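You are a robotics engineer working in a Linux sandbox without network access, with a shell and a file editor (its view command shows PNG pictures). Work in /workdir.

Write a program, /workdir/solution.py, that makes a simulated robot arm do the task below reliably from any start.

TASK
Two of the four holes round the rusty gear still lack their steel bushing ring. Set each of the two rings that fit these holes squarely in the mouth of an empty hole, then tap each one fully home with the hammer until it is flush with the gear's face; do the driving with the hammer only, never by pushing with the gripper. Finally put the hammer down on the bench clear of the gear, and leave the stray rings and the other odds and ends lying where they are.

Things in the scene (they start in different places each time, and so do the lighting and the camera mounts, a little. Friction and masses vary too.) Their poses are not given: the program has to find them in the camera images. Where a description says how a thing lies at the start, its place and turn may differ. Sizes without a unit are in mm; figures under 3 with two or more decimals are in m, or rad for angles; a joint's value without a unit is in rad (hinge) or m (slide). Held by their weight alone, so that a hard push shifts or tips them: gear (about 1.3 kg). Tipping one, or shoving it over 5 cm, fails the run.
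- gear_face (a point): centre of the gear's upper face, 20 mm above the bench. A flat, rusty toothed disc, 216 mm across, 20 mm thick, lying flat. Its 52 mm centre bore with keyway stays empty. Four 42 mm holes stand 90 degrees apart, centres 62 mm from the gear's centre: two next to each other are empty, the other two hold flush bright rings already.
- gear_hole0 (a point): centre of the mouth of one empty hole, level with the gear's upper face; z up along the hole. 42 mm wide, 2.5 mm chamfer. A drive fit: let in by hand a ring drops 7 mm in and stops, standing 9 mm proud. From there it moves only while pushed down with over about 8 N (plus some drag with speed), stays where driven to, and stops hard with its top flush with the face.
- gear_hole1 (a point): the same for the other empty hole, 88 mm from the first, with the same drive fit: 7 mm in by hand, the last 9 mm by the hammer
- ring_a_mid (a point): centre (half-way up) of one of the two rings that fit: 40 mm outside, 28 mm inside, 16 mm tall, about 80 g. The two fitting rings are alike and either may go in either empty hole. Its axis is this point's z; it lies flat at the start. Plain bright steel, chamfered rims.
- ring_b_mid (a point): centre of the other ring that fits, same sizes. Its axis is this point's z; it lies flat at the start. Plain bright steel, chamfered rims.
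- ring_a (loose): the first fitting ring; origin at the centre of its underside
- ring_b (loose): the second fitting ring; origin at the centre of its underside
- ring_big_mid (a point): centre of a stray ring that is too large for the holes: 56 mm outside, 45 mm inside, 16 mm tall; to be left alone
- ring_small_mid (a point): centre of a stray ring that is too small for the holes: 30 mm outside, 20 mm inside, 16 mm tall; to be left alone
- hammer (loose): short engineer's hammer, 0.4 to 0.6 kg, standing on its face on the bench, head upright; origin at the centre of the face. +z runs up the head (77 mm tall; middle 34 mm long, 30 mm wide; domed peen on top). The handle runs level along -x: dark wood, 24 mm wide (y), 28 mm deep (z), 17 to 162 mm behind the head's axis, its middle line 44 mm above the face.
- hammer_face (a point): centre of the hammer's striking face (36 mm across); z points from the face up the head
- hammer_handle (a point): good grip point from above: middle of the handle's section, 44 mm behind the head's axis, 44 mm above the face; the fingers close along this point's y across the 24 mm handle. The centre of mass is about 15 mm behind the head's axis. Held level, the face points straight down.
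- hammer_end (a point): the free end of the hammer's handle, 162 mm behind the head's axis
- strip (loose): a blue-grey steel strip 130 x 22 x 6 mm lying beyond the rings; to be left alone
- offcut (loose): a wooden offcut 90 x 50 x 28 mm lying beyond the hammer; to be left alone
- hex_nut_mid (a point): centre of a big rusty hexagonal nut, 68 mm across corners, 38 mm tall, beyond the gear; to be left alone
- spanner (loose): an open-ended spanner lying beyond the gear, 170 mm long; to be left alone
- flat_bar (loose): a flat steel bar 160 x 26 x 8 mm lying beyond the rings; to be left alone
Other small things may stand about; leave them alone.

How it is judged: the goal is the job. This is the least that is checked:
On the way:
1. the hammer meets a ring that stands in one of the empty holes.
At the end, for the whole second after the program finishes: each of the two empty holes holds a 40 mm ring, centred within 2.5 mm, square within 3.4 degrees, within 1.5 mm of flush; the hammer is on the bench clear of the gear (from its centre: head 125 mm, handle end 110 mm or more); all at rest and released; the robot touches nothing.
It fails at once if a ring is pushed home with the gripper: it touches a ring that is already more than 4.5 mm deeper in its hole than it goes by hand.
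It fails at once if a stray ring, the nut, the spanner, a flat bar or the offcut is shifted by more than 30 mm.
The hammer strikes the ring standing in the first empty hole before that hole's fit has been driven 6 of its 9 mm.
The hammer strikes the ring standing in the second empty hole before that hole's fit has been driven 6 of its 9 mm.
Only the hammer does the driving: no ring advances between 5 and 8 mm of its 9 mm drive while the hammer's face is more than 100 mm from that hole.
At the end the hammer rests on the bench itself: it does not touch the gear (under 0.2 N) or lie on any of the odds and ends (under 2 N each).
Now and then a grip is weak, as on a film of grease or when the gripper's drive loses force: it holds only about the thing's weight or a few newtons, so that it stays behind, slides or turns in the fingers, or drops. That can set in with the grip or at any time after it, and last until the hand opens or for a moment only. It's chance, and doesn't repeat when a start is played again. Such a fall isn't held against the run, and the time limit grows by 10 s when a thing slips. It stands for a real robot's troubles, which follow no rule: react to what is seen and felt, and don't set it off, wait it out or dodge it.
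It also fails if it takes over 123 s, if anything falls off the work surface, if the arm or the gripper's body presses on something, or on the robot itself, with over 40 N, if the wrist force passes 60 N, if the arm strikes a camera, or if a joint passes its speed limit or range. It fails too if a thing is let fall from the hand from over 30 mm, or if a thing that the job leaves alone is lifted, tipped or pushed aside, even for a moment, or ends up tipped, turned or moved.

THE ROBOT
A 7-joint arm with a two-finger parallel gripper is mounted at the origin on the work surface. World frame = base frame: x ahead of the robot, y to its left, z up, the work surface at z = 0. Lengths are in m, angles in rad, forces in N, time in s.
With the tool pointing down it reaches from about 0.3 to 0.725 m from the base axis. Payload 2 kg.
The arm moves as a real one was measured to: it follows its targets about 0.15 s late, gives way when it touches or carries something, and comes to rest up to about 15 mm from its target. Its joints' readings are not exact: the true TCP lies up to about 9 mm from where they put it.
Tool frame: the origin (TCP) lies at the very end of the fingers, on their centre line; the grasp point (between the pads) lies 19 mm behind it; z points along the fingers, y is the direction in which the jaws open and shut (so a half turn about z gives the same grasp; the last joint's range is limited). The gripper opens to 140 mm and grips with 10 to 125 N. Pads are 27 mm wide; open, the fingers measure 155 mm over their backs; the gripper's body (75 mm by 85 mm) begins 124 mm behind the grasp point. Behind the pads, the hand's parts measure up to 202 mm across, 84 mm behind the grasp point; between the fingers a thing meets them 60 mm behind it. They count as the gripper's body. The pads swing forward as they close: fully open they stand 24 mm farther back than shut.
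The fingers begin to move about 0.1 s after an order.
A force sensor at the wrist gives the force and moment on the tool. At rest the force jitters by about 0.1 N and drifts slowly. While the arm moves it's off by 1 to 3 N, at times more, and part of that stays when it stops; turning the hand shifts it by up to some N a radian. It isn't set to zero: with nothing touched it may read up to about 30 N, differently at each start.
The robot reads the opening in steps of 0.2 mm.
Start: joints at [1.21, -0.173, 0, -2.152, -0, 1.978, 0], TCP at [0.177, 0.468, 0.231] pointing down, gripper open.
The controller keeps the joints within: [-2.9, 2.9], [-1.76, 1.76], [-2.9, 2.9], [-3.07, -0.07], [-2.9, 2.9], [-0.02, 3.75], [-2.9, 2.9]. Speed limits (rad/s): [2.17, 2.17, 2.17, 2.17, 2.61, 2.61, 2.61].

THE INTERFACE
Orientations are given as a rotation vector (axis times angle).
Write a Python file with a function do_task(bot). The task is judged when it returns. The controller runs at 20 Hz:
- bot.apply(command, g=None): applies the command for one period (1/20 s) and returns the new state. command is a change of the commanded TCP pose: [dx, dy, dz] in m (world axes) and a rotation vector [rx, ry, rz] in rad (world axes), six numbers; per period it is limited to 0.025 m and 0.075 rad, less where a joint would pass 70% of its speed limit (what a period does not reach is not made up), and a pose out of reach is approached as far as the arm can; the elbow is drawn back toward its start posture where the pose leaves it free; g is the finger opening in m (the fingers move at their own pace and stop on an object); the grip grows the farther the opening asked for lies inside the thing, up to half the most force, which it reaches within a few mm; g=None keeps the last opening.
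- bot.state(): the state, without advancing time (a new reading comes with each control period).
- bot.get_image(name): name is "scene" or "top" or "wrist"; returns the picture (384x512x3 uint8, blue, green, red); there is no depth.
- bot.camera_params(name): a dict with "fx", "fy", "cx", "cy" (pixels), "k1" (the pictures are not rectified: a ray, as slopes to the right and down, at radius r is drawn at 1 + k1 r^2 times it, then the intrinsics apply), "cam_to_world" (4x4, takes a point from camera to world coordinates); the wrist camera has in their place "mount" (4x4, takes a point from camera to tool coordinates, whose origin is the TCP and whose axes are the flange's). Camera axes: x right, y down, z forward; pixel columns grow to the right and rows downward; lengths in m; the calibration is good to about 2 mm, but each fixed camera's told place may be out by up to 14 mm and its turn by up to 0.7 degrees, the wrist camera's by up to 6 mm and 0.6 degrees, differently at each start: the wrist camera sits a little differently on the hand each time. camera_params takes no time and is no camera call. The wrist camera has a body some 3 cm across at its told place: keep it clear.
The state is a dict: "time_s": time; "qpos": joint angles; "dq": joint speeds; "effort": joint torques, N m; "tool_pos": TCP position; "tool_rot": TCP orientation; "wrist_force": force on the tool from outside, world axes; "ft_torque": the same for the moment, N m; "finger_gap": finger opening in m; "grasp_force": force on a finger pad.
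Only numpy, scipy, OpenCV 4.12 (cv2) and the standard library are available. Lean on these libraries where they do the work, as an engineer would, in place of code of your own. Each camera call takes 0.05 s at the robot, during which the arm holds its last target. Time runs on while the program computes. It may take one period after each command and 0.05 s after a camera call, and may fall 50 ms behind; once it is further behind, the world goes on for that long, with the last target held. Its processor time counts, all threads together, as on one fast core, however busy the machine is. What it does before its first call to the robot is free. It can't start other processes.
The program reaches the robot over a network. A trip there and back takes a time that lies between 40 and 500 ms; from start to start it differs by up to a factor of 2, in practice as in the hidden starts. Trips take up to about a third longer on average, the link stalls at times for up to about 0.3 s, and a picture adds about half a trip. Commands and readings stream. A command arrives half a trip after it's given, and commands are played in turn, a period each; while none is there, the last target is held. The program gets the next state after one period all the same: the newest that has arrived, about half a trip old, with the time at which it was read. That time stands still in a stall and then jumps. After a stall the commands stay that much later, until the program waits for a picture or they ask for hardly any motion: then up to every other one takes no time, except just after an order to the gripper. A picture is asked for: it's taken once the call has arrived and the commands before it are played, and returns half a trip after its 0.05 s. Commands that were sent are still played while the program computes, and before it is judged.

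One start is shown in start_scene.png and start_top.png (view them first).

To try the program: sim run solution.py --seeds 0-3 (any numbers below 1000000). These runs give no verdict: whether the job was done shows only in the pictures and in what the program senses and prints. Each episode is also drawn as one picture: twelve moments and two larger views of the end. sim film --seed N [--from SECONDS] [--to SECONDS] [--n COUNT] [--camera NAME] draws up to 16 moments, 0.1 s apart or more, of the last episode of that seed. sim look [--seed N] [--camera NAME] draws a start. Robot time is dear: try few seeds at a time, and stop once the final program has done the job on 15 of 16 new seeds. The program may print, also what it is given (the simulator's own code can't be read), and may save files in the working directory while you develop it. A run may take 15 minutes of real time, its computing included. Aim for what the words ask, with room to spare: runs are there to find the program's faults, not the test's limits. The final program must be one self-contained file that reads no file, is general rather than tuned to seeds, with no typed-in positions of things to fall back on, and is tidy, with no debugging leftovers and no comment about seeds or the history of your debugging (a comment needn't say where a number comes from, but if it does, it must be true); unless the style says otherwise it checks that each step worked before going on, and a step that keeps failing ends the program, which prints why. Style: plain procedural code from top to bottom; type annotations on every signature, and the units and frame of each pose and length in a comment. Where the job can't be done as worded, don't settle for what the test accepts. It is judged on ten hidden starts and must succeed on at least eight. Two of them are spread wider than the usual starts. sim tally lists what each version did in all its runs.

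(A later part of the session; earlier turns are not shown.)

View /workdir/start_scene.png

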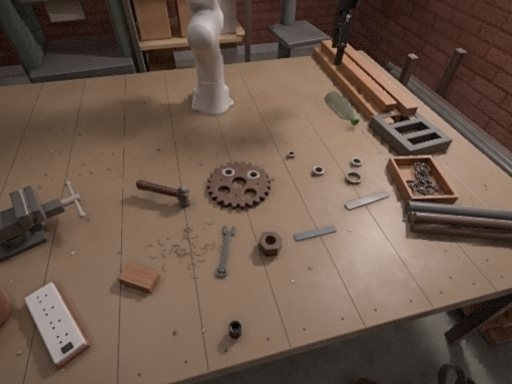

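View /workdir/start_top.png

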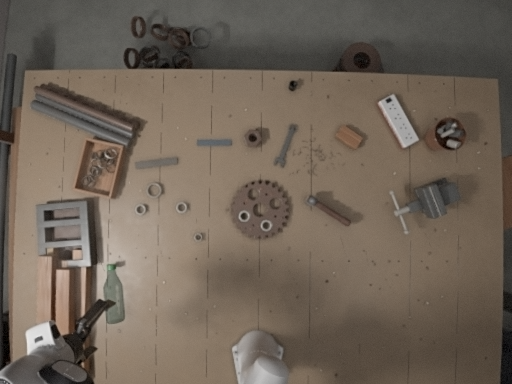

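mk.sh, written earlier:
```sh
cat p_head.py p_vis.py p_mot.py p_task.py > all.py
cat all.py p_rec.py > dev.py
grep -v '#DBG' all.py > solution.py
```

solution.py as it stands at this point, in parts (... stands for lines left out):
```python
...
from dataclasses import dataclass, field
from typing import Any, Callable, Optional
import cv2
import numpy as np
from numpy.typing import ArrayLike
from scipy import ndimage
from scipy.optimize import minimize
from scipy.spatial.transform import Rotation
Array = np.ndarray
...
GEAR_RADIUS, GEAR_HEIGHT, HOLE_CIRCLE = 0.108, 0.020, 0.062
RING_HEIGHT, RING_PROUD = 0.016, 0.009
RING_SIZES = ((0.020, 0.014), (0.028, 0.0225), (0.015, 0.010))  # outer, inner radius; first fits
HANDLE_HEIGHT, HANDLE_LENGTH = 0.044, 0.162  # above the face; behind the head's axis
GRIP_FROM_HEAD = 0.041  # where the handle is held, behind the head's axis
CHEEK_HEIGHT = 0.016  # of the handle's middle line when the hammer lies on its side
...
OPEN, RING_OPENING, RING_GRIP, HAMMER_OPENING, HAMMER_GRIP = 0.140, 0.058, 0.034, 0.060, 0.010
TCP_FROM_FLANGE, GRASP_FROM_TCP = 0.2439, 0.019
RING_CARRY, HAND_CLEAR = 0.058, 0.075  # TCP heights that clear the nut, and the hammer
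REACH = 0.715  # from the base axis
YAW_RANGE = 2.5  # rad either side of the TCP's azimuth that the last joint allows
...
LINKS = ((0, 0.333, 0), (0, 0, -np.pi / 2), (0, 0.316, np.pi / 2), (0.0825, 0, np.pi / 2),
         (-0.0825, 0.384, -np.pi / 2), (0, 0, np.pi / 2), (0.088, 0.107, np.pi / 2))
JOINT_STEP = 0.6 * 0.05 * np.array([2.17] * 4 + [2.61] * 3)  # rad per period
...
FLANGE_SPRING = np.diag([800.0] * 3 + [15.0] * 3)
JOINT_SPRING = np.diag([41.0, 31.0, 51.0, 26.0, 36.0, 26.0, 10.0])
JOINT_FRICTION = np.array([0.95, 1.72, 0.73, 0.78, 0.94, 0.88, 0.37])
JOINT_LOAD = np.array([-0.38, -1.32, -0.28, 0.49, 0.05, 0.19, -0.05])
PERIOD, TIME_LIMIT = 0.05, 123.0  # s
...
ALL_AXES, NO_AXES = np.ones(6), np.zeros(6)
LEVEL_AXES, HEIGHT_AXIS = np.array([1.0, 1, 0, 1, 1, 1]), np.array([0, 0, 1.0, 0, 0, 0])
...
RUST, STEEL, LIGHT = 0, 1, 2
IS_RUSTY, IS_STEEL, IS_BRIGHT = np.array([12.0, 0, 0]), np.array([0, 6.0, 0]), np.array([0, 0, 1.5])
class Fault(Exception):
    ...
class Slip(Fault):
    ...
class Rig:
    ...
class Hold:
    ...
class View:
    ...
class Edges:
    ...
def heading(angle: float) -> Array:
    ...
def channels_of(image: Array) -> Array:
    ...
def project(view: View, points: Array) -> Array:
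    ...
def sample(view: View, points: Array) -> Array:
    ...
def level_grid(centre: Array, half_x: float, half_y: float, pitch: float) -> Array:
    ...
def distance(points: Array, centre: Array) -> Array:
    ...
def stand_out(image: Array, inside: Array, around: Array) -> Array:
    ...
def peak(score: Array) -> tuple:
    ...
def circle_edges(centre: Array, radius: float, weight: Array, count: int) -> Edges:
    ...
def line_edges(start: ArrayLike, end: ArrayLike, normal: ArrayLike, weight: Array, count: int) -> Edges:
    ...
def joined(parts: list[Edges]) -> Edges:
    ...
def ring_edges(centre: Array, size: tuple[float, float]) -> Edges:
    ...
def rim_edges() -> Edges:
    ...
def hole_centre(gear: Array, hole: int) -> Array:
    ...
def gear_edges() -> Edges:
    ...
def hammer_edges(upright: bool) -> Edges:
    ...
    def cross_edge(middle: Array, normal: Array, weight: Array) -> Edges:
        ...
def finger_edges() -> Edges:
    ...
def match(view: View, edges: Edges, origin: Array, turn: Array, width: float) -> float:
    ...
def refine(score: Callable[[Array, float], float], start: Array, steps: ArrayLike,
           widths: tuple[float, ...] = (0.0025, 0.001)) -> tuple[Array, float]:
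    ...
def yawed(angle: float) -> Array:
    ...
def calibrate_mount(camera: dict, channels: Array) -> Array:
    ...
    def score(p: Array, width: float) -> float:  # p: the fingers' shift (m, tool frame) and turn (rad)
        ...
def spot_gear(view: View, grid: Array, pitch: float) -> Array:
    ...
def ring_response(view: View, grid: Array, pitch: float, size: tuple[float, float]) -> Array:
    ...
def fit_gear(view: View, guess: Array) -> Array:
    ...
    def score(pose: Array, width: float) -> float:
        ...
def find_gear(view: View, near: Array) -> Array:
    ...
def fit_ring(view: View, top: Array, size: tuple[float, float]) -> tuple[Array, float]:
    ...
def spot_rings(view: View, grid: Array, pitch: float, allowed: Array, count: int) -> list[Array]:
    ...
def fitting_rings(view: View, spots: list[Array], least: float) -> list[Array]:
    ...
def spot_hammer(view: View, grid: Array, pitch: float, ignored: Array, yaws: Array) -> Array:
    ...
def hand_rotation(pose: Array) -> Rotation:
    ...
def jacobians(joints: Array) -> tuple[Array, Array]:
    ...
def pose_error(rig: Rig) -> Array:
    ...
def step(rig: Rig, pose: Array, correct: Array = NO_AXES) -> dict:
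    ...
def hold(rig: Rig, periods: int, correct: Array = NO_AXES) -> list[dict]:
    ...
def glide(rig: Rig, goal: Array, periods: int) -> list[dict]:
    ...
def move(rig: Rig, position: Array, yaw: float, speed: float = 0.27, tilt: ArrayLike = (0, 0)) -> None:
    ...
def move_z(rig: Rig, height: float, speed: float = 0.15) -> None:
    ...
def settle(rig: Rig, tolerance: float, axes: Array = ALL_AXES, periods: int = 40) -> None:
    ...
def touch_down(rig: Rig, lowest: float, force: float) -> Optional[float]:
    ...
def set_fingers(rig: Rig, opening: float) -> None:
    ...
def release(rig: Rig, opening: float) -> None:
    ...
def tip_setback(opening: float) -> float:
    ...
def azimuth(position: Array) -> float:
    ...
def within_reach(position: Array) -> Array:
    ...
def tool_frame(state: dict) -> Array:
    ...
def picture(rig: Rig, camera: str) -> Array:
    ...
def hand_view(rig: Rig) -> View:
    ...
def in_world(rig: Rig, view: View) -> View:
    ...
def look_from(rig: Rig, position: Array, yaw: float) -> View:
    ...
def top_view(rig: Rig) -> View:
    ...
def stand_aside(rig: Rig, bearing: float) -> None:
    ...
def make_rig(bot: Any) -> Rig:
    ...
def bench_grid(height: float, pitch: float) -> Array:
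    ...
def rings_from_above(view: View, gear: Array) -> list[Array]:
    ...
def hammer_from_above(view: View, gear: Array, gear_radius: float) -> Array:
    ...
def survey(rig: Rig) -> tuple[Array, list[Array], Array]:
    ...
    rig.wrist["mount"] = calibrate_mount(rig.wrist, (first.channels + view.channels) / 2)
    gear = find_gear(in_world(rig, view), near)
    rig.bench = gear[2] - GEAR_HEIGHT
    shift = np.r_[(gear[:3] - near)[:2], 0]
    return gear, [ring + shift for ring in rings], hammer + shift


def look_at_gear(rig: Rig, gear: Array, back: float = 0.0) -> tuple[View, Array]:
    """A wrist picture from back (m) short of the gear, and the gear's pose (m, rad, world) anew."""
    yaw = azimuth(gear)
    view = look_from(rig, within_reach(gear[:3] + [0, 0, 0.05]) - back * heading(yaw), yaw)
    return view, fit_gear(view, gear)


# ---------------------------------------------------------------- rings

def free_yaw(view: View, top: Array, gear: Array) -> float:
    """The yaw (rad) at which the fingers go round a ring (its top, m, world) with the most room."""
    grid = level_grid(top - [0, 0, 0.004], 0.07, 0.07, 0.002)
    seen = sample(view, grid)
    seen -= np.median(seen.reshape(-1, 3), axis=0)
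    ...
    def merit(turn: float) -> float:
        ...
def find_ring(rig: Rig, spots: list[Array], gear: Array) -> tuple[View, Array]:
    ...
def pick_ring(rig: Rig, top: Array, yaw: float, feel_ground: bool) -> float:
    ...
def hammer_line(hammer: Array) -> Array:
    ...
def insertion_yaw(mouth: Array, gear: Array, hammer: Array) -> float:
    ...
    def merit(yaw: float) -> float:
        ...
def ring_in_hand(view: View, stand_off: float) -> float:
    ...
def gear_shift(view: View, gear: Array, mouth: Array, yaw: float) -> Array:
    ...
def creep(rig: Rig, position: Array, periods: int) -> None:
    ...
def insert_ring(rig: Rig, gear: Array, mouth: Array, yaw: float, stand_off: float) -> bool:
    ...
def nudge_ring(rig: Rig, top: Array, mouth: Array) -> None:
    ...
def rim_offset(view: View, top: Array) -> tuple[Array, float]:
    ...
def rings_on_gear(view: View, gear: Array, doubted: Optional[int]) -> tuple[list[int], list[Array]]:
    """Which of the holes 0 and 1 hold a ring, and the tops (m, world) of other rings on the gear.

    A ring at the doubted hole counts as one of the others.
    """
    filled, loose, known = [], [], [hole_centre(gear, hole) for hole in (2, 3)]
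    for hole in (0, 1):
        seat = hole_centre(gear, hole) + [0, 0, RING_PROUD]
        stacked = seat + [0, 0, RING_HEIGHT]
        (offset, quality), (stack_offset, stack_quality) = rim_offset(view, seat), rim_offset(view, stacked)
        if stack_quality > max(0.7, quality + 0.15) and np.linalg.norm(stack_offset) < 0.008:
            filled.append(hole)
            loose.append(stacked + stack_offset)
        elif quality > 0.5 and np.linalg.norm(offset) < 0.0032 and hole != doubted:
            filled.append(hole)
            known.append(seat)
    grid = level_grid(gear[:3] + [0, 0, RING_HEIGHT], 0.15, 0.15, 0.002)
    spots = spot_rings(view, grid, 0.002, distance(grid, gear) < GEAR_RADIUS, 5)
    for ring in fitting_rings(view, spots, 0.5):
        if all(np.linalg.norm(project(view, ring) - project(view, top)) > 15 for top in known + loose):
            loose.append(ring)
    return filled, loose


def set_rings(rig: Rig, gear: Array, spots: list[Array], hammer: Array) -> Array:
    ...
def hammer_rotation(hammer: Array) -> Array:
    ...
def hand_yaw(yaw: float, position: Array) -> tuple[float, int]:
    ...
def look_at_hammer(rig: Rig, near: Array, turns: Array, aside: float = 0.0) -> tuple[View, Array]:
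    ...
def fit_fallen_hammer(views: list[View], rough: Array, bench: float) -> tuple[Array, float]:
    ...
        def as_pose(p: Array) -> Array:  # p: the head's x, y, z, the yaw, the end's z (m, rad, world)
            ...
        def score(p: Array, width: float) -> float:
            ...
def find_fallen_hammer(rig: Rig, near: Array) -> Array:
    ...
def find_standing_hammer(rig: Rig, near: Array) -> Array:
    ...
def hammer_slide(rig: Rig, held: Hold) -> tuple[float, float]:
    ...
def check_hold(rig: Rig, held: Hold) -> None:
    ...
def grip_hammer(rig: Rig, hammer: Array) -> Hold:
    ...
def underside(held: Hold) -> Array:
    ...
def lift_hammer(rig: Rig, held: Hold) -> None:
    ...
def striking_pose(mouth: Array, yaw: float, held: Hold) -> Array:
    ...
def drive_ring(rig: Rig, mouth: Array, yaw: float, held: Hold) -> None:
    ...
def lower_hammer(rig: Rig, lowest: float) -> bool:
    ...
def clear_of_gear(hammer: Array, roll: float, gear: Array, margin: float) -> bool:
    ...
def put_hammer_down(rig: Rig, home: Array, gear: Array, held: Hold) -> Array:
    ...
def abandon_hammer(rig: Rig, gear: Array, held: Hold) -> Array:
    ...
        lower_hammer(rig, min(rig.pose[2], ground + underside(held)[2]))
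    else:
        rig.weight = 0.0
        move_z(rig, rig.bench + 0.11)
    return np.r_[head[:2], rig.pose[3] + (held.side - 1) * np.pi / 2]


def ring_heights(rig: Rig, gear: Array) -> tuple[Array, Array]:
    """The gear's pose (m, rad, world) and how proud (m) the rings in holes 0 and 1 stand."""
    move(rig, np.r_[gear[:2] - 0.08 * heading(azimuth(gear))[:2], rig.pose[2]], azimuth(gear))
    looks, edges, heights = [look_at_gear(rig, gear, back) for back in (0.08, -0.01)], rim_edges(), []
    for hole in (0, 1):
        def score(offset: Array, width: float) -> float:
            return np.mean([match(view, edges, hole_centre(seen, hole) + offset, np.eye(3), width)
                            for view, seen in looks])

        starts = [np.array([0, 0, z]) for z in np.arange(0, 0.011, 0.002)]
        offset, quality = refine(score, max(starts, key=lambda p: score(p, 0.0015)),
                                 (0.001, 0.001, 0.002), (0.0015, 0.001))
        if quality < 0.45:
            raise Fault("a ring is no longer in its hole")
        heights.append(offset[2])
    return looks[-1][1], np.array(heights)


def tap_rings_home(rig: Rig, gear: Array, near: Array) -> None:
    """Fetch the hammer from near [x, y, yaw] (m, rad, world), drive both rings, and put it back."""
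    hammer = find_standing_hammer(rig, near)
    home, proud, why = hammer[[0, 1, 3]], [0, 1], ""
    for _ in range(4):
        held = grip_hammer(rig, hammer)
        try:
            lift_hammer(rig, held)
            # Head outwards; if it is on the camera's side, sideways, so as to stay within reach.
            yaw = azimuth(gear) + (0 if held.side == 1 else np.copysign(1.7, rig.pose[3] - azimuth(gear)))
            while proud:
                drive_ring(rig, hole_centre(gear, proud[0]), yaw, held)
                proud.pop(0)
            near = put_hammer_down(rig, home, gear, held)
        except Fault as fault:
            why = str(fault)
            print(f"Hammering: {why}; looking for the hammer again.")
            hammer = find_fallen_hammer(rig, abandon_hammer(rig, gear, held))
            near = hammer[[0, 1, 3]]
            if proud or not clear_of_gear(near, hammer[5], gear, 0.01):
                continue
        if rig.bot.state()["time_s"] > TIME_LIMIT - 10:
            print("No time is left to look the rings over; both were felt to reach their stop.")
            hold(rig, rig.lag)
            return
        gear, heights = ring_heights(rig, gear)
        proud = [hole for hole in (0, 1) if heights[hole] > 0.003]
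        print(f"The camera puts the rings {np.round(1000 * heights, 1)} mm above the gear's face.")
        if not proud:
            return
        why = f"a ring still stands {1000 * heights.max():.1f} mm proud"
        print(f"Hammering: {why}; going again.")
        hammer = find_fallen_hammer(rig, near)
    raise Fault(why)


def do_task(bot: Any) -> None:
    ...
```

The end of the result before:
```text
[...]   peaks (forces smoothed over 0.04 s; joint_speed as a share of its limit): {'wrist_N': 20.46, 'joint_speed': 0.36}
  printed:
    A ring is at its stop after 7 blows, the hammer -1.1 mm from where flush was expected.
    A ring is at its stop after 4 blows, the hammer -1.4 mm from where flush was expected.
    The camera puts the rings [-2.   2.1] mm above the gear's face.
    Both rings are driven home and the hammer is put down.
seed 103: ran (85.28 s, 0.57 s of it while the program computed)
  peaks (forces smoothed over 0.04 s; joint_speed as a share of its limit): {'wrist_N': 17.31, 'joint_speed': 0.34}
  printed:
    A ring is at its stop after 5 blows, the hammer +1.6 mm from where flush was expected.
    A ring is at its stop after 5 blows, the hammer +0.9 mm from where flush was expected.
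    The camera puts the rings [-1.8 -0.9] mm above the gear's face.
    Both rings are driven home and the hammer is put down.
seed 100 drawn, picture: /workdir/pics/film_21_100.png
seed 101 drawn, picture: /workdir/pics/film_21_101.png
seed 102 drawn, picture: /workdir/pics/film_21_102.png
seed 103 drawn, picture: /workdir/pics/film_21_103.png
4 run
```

```bash
cd /workdir; cat > ends.py <<'E'
import sys,glob,cv2,numpy as np,subprocess,os
rows=[]
for s in sys.argv[1:]:
    f=max(glob.glob(f'pics/film_*_{s}.png'),key=os.path.getmtime);im=cv2.imread(f)
    st=cv2.imread(subprocess.run(['sim','look','--seed',s,'--camera','top'],capture_output=True,text=True).stdout.split()[-1])
    w,t=im[675:1125,:600],im[675:1125,600:];st=cv2.resize(st,(600,450))
    z=lambda a:cv2.resize(a[90:330,110:510],(600,360),interpolation=cv2.INTER_CUBIC)
    w=w[50:410,130:530].copy();cv2.putText(w,s,(5,25),0,.8,(0,255,255),2)
    d=z(t).copy();d[...,2]=z(st)[...,1];d[...,0]=d[...,1]
    rows.append(np.hstack([w,z(t),d]))
cv2.imwrite('m.png',np.vstack(rows))
E
python ends.py 100 101 102 103
```

View /workdir/m.png

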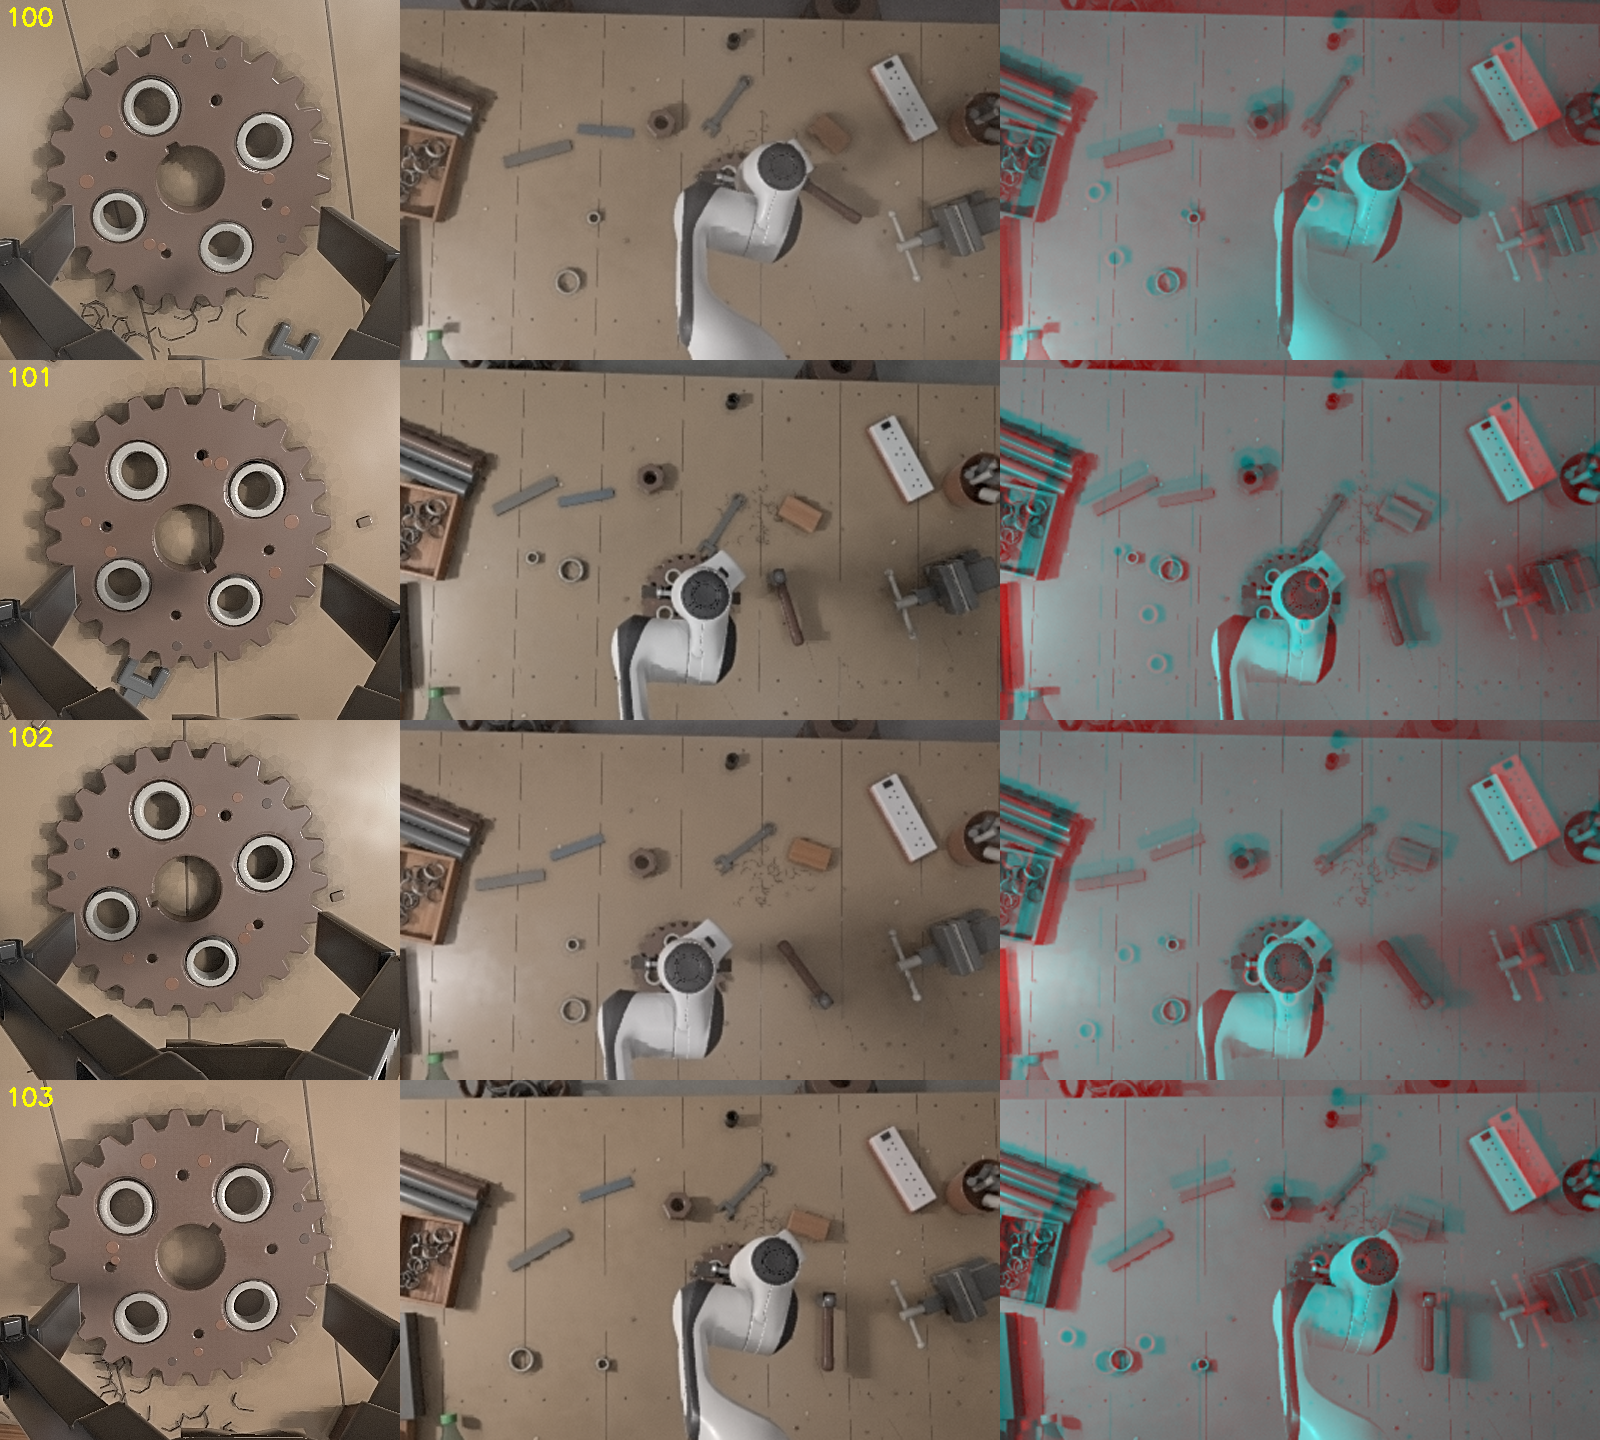

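```bash
cd /workdir; sim film --seed 100 --camera top --n 2; ls -t pics | head -2; python -c "
import cv2,glob,os
f=max(glob.glob('pics/*'),key=os.path.getmtime);im=cv2.imread(f);print(im.shape);cv2.imwrite('m2.png',im)"; sim run solution.py --seeds 104-109
```

View /workdir/m2.png

```text
picture: /workdir/pics/part_0_100.png
part_0_100.png
look_45.png
(450, 1200, 3)
seed 104: ran (80.72 s, 0.58 s of it while the program computed)
  peaks (forces smoothed over 0.04 s; joint_speed as a share of its limit): {'wrist_N': 18.93, 'joint_speed': 0.51}
  printed:
    A ring is at its stop after 5 blows, the hammer +0.2 mm from where flush was expected.
    A ring is at its stop after 5 blows, the hammer +0.0 mm from where flush was expected.
    The camera puts the rings [-0.5 -1.7] mm above the gear's face.
    Both rings are driven home and the hammer is put down.
seed 105: ran (81.56 s, 0.62 s of it while the program computed)
  peaks (forces smoothed over 0.04 s; joint_speed as a share of its limit): {'wrist_N': 22.39, 'joint_speed': 0.33}
  printed:
    A ring is at its stop after 5 blows, the hammer -0.5 mm from where flush was expected.
    A ring is at its stop after 5 blows, the hammer -0.7 mm from where flush was expected.
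    The camera puts the rings [-1.8 -1.7] mm above the gear's face.
    Both rings are driven home and the hammer is put down.
seed 106: ran (79.29 s, 0.62 s of it while the program computed)
  peaks (forces smoothed over 0.04 s; joint_speed as a share of its limit): {'wrist_N': 15.59, 'joint_speed': 0.49}
  printed:
    A ring is at its stop after 4 blows, the hammer -0.0 mm from where flush was expected.
    A ring is at its stop after 4 blows, the hammer -0.8 mm from where flush was expected.
    The camera puts the rings [-3.5 -3. ] mm above the gear's face.
    Both rings are driven home and the hammer is put down.
seed 107: ran (71.66 s, 0.6 s of it while the program computed)
  peaks (forces smoothed over 0.04 s; joint_speed as a share of its limit): {'wrist_N': 27.13, 'joint_speed': 0.27}
  printed:
    A ring is at its stop after 4 blows, the hammer -2.0 mm from where flush was expected.
    A ring is at its stop after 4 blows, the hammer -2.3 mm from where flush was expected.
    Giving up: the gear's outline does not show in the wrist picture.
seed 108: ran (84.9 s, 0.59 s of it while the program computed)
  peaks (forces smoothed over 0.04 s; joint_speed as a share of its limit): {'wrist_N': 22.93, 'joint_speed': 0.35}
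  printed:
    A ring is at its stop after 4 blows, the hammer -0.5 mm from where flush was expected.
    A ring is at its stop after 6 blows, the hammer -1.2 mm from where flush was expected.
    The camera puts the rings [-2.4 -1.5] mm above the gear's face.
    Both rings are driven home and the hammer is put down.
seed 109: ran (73.39 s, 0.62 s of it while the program computed)
  peaks (forces smoothed over 0.04 s; joint_speed as a share of its limit): {'wrist_N': 16.64, 'joint_speed': 0.56}
  printed:
    A ring is at its stop after 4 blows, the hammer -1.7 mm from where flush was expected.
    A ring is at its stop after 4 blows, the hammer -1.9 mm from where flush was expected.
    The camera puts the rings [-2.2  1.4] mm above the gear's face.
    Both rings are driven home and the hammer is put down.
seed 104 drawn, picture: /workdir/pics/film_27_104.png
seed 105 drawn, picture: /workdir/pics/film_27_105.png
seed 106 drawn, picture: /workdir/pics/film_27_106.png
seed 107 drawn, picture: /workdir/pics/film_27_107.png
seed 108 drawn, picture: /workdir/pics/film_27_108.png
seed 109 drawn, picture: /workdir/pics/film_27_109.png
6 run
```

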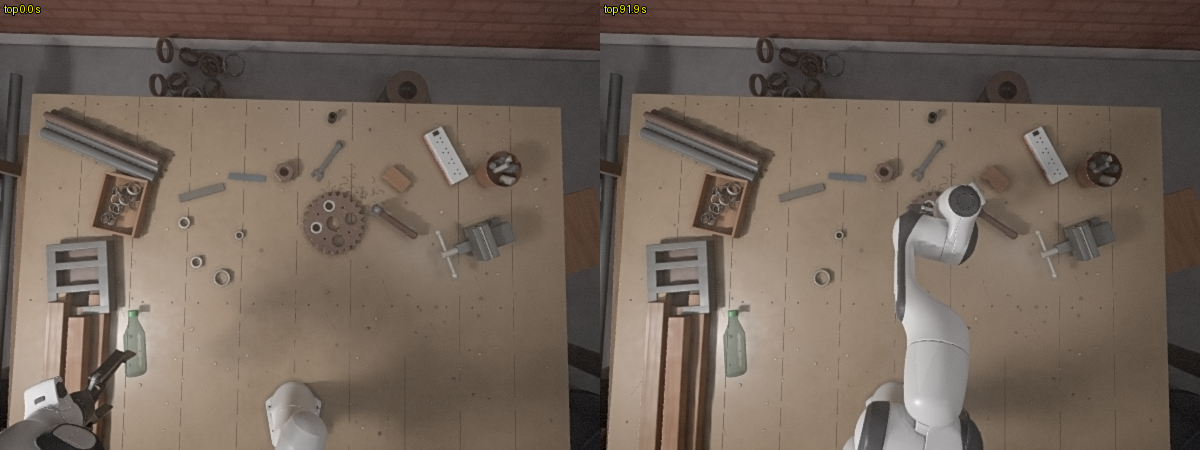

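View /workdir/pics/film_27_107.png

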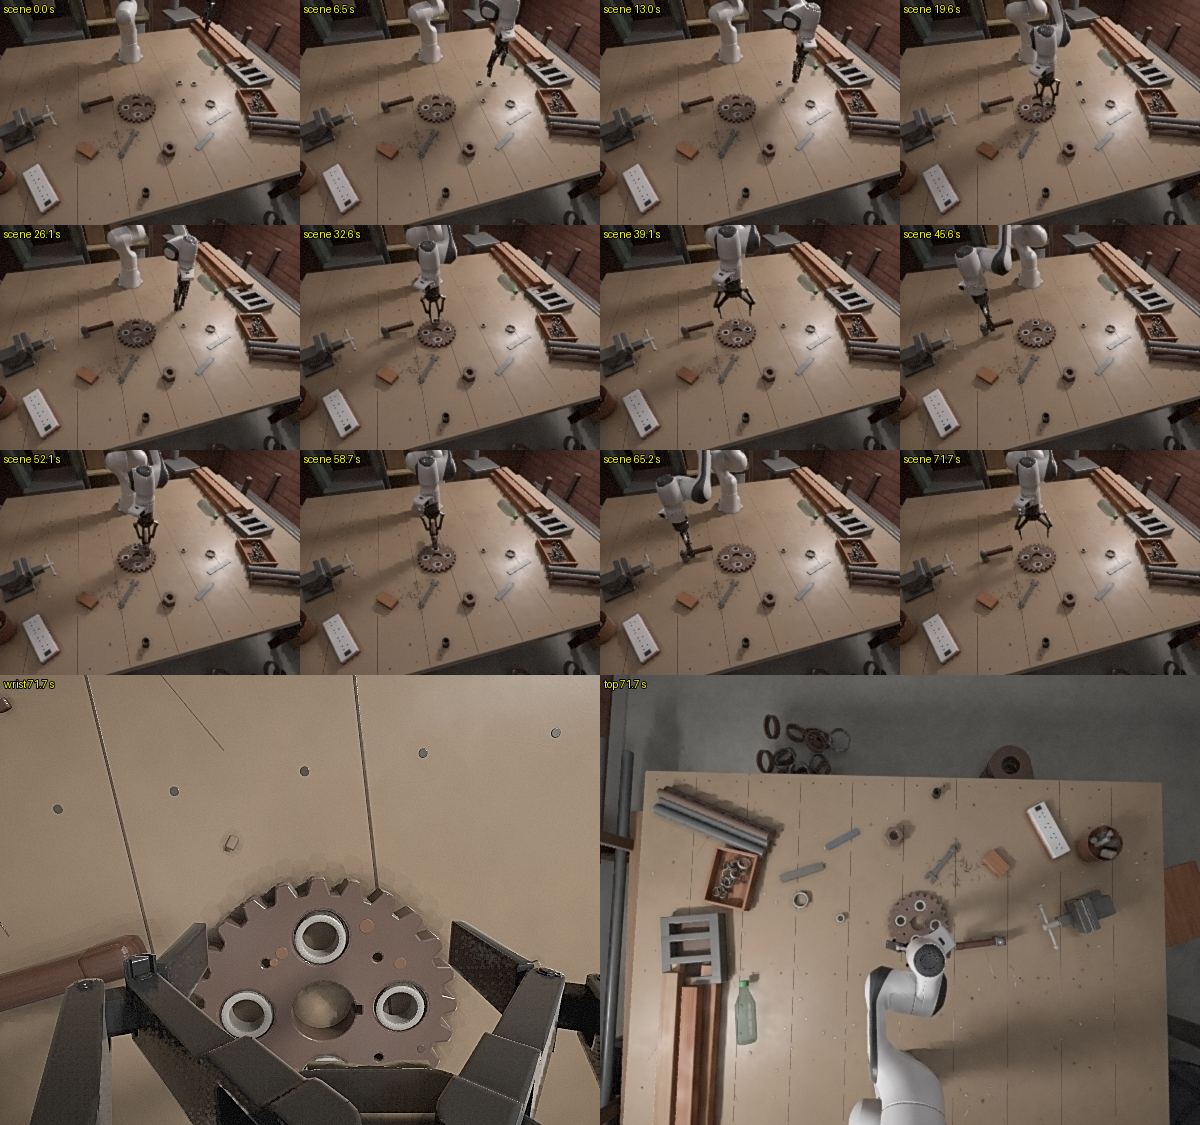

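```bash
cd /workdir; python - <<'E'
s=open('p_task.py').read()
a=s.index('def look_at_gear');b=s.index('# ---------------------------------------------------------------- rings')
s=s[:a]+'''def look_at_gear(rig: Rig, gear: Array, turn: float = 0.0) -> tuple[View, Array]:
    """A wrist picture of the gear, the hand at a turn (rad), and its pose (m, rad, world) anew."""
    view = look_from(rig, gear[:3] + [0, 0, 0.05], azimuth(gear) + turn)
    return view, fit_gear(view, gear)


'''+s[b:]
a=s.index('def ring_heights');b=s.index('    for hole in (0, 1):\n        def score(offset')
s=s[:a]+'''def ring_heights(rig: Rig, gear: Array) -> tuple[Array, Array]:
    """The gear's pose (m, rad, world) and how proud (m) the rings in holes 0 and 1 stand.

    Turning the hand swings the camera round, which gives the parallax; good to about 2 mm.
    """
    turn = np.copysign(0.85, rig.pose[3] - azimuth(gear))
    move(rig, within_reach(np.r_[gear[:2], rig.pose[2]]), azimuth(gear) + turn)
    looks, edges, heights = [look_at_gear(rig, gear, t) for t in (turn, -turn)], rim_edges(), []
'''+s[b:]
s=s.replace('''        print(f"Hammering: {why}; going again.")
''','''        if rig.bot.state()["time_s"] > TIME_LIMIT - 30:
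            raise Fault(f"{why}, and no time is left to go again")
        print(f"Hammering: {why}; going again.")
''').replace("TIME_LIMIT - 10:","TIME_LIMIT - 11:")
open('p_task.py','w').write(s)
s=open('ends.py').read()
s=s.replace("st=cv2.imread(subprocess.run(['sim','look','--seed',s,'--camera','top']","st=cv2.imread(subprocess.run(['sim','film','--seed',s,'--camera','top','--n','2']").replace("w,t=im[675:1125,:600],im[675:1125,600:];st=cv2.resize(st,(600,450))","w=im[675:1125,:600];st,t=st[:,:600],st[:,600:]").replace("a[90:330,110:510]","a[110:350,110:510]")
open('ends.py','w').write(s)
E
sh mk.sh; sim run solution.py --seeds 200-203; python ends.py 200 201 202 203
```

View /workdir/m.png

```text
seed 200: ran (81.12 s, 0.6 s of it while the program computed)
  peaks (forces smoothed over 0.04 s; joint_speed as a share of its limit): {'wrist_N': 18.31, 'joint_speed': 0.55}
  printed:
    A ring is at its stop after 6 blows, the hammer -0.5 mm from where flush was expected.
    A ring is at its stop after 5 blows, the hammer -0.5 mm from where flush was expected.
    The camera puts the rings [0.4 0.7] mm above the gear's face.
    Both rings are driven home and the hammer is put down.
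seed 201: ran (84.39 s, 0.57 s of it while the program computed)
  peaks (forces smoothed over 0.04 s; joint_speed as a share of its limit): {'wrist_N': 19.55, 'joint_speed': 0.41}
  printed:
    A ring is at its stop after 5 blows, the hammer +0.5 mm from where flush was expected.
    A ring is at its stop after 5 blows, the hammer -0.8 mm from where flush was expected.
    The camera puts the rings [-1.2 -1.1] mm above the gear's face.
    Both rings are driven home and the hammer is put down.
seed 202: ran (82.33 s, 0.57 s of it while the program computed)
  peaks (forces smoothed over 0.04 s; joint_speed as a share of its limit): {'wrist_N': 21.42, 'joint_speed': 0.41}
  printed:
    A ring is at its stop after 7 blows, the hammer -1.5 mm from where flush was expected.
    A ring is at its stop after 4 blows, the hammer -1.5 mm from where flush was expected.
    The camera puts the rings [-1.7 -1.4] mm above the gear's face.
    Both rings are driven home and the hammer is put down.
seed 203: ran (80.81 s, 0.56 s of it while the program computed)
  peaks (forces smoothed over 0.04 s; joint_speed as a share of its limit): {'wrist_N': 26.08, 'joint_speed': 0.45}
  printed:
    A ring is at its stop after 4 blows, the hammer -1.8 mm from where flush was expected.
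    A ring is at its stop after 5 blows, the hammer -1.3 mm from where flush was expected.
    The camera puts the rings [-0.2 -0.3] mm above the gear's face.
    Both rings are driven home and the hammer is put down.
seed 200 drawn, picture: /workdir/pics/film_31_200.png
seed 201 drawn, picture: /workdir/pics/film_31_201.png
seed 202 drawn, picture: /workdir/pics/film_31_202.png
seed 203 drawn, picture: /workdir/pics/film_31_203.png
4 run
```

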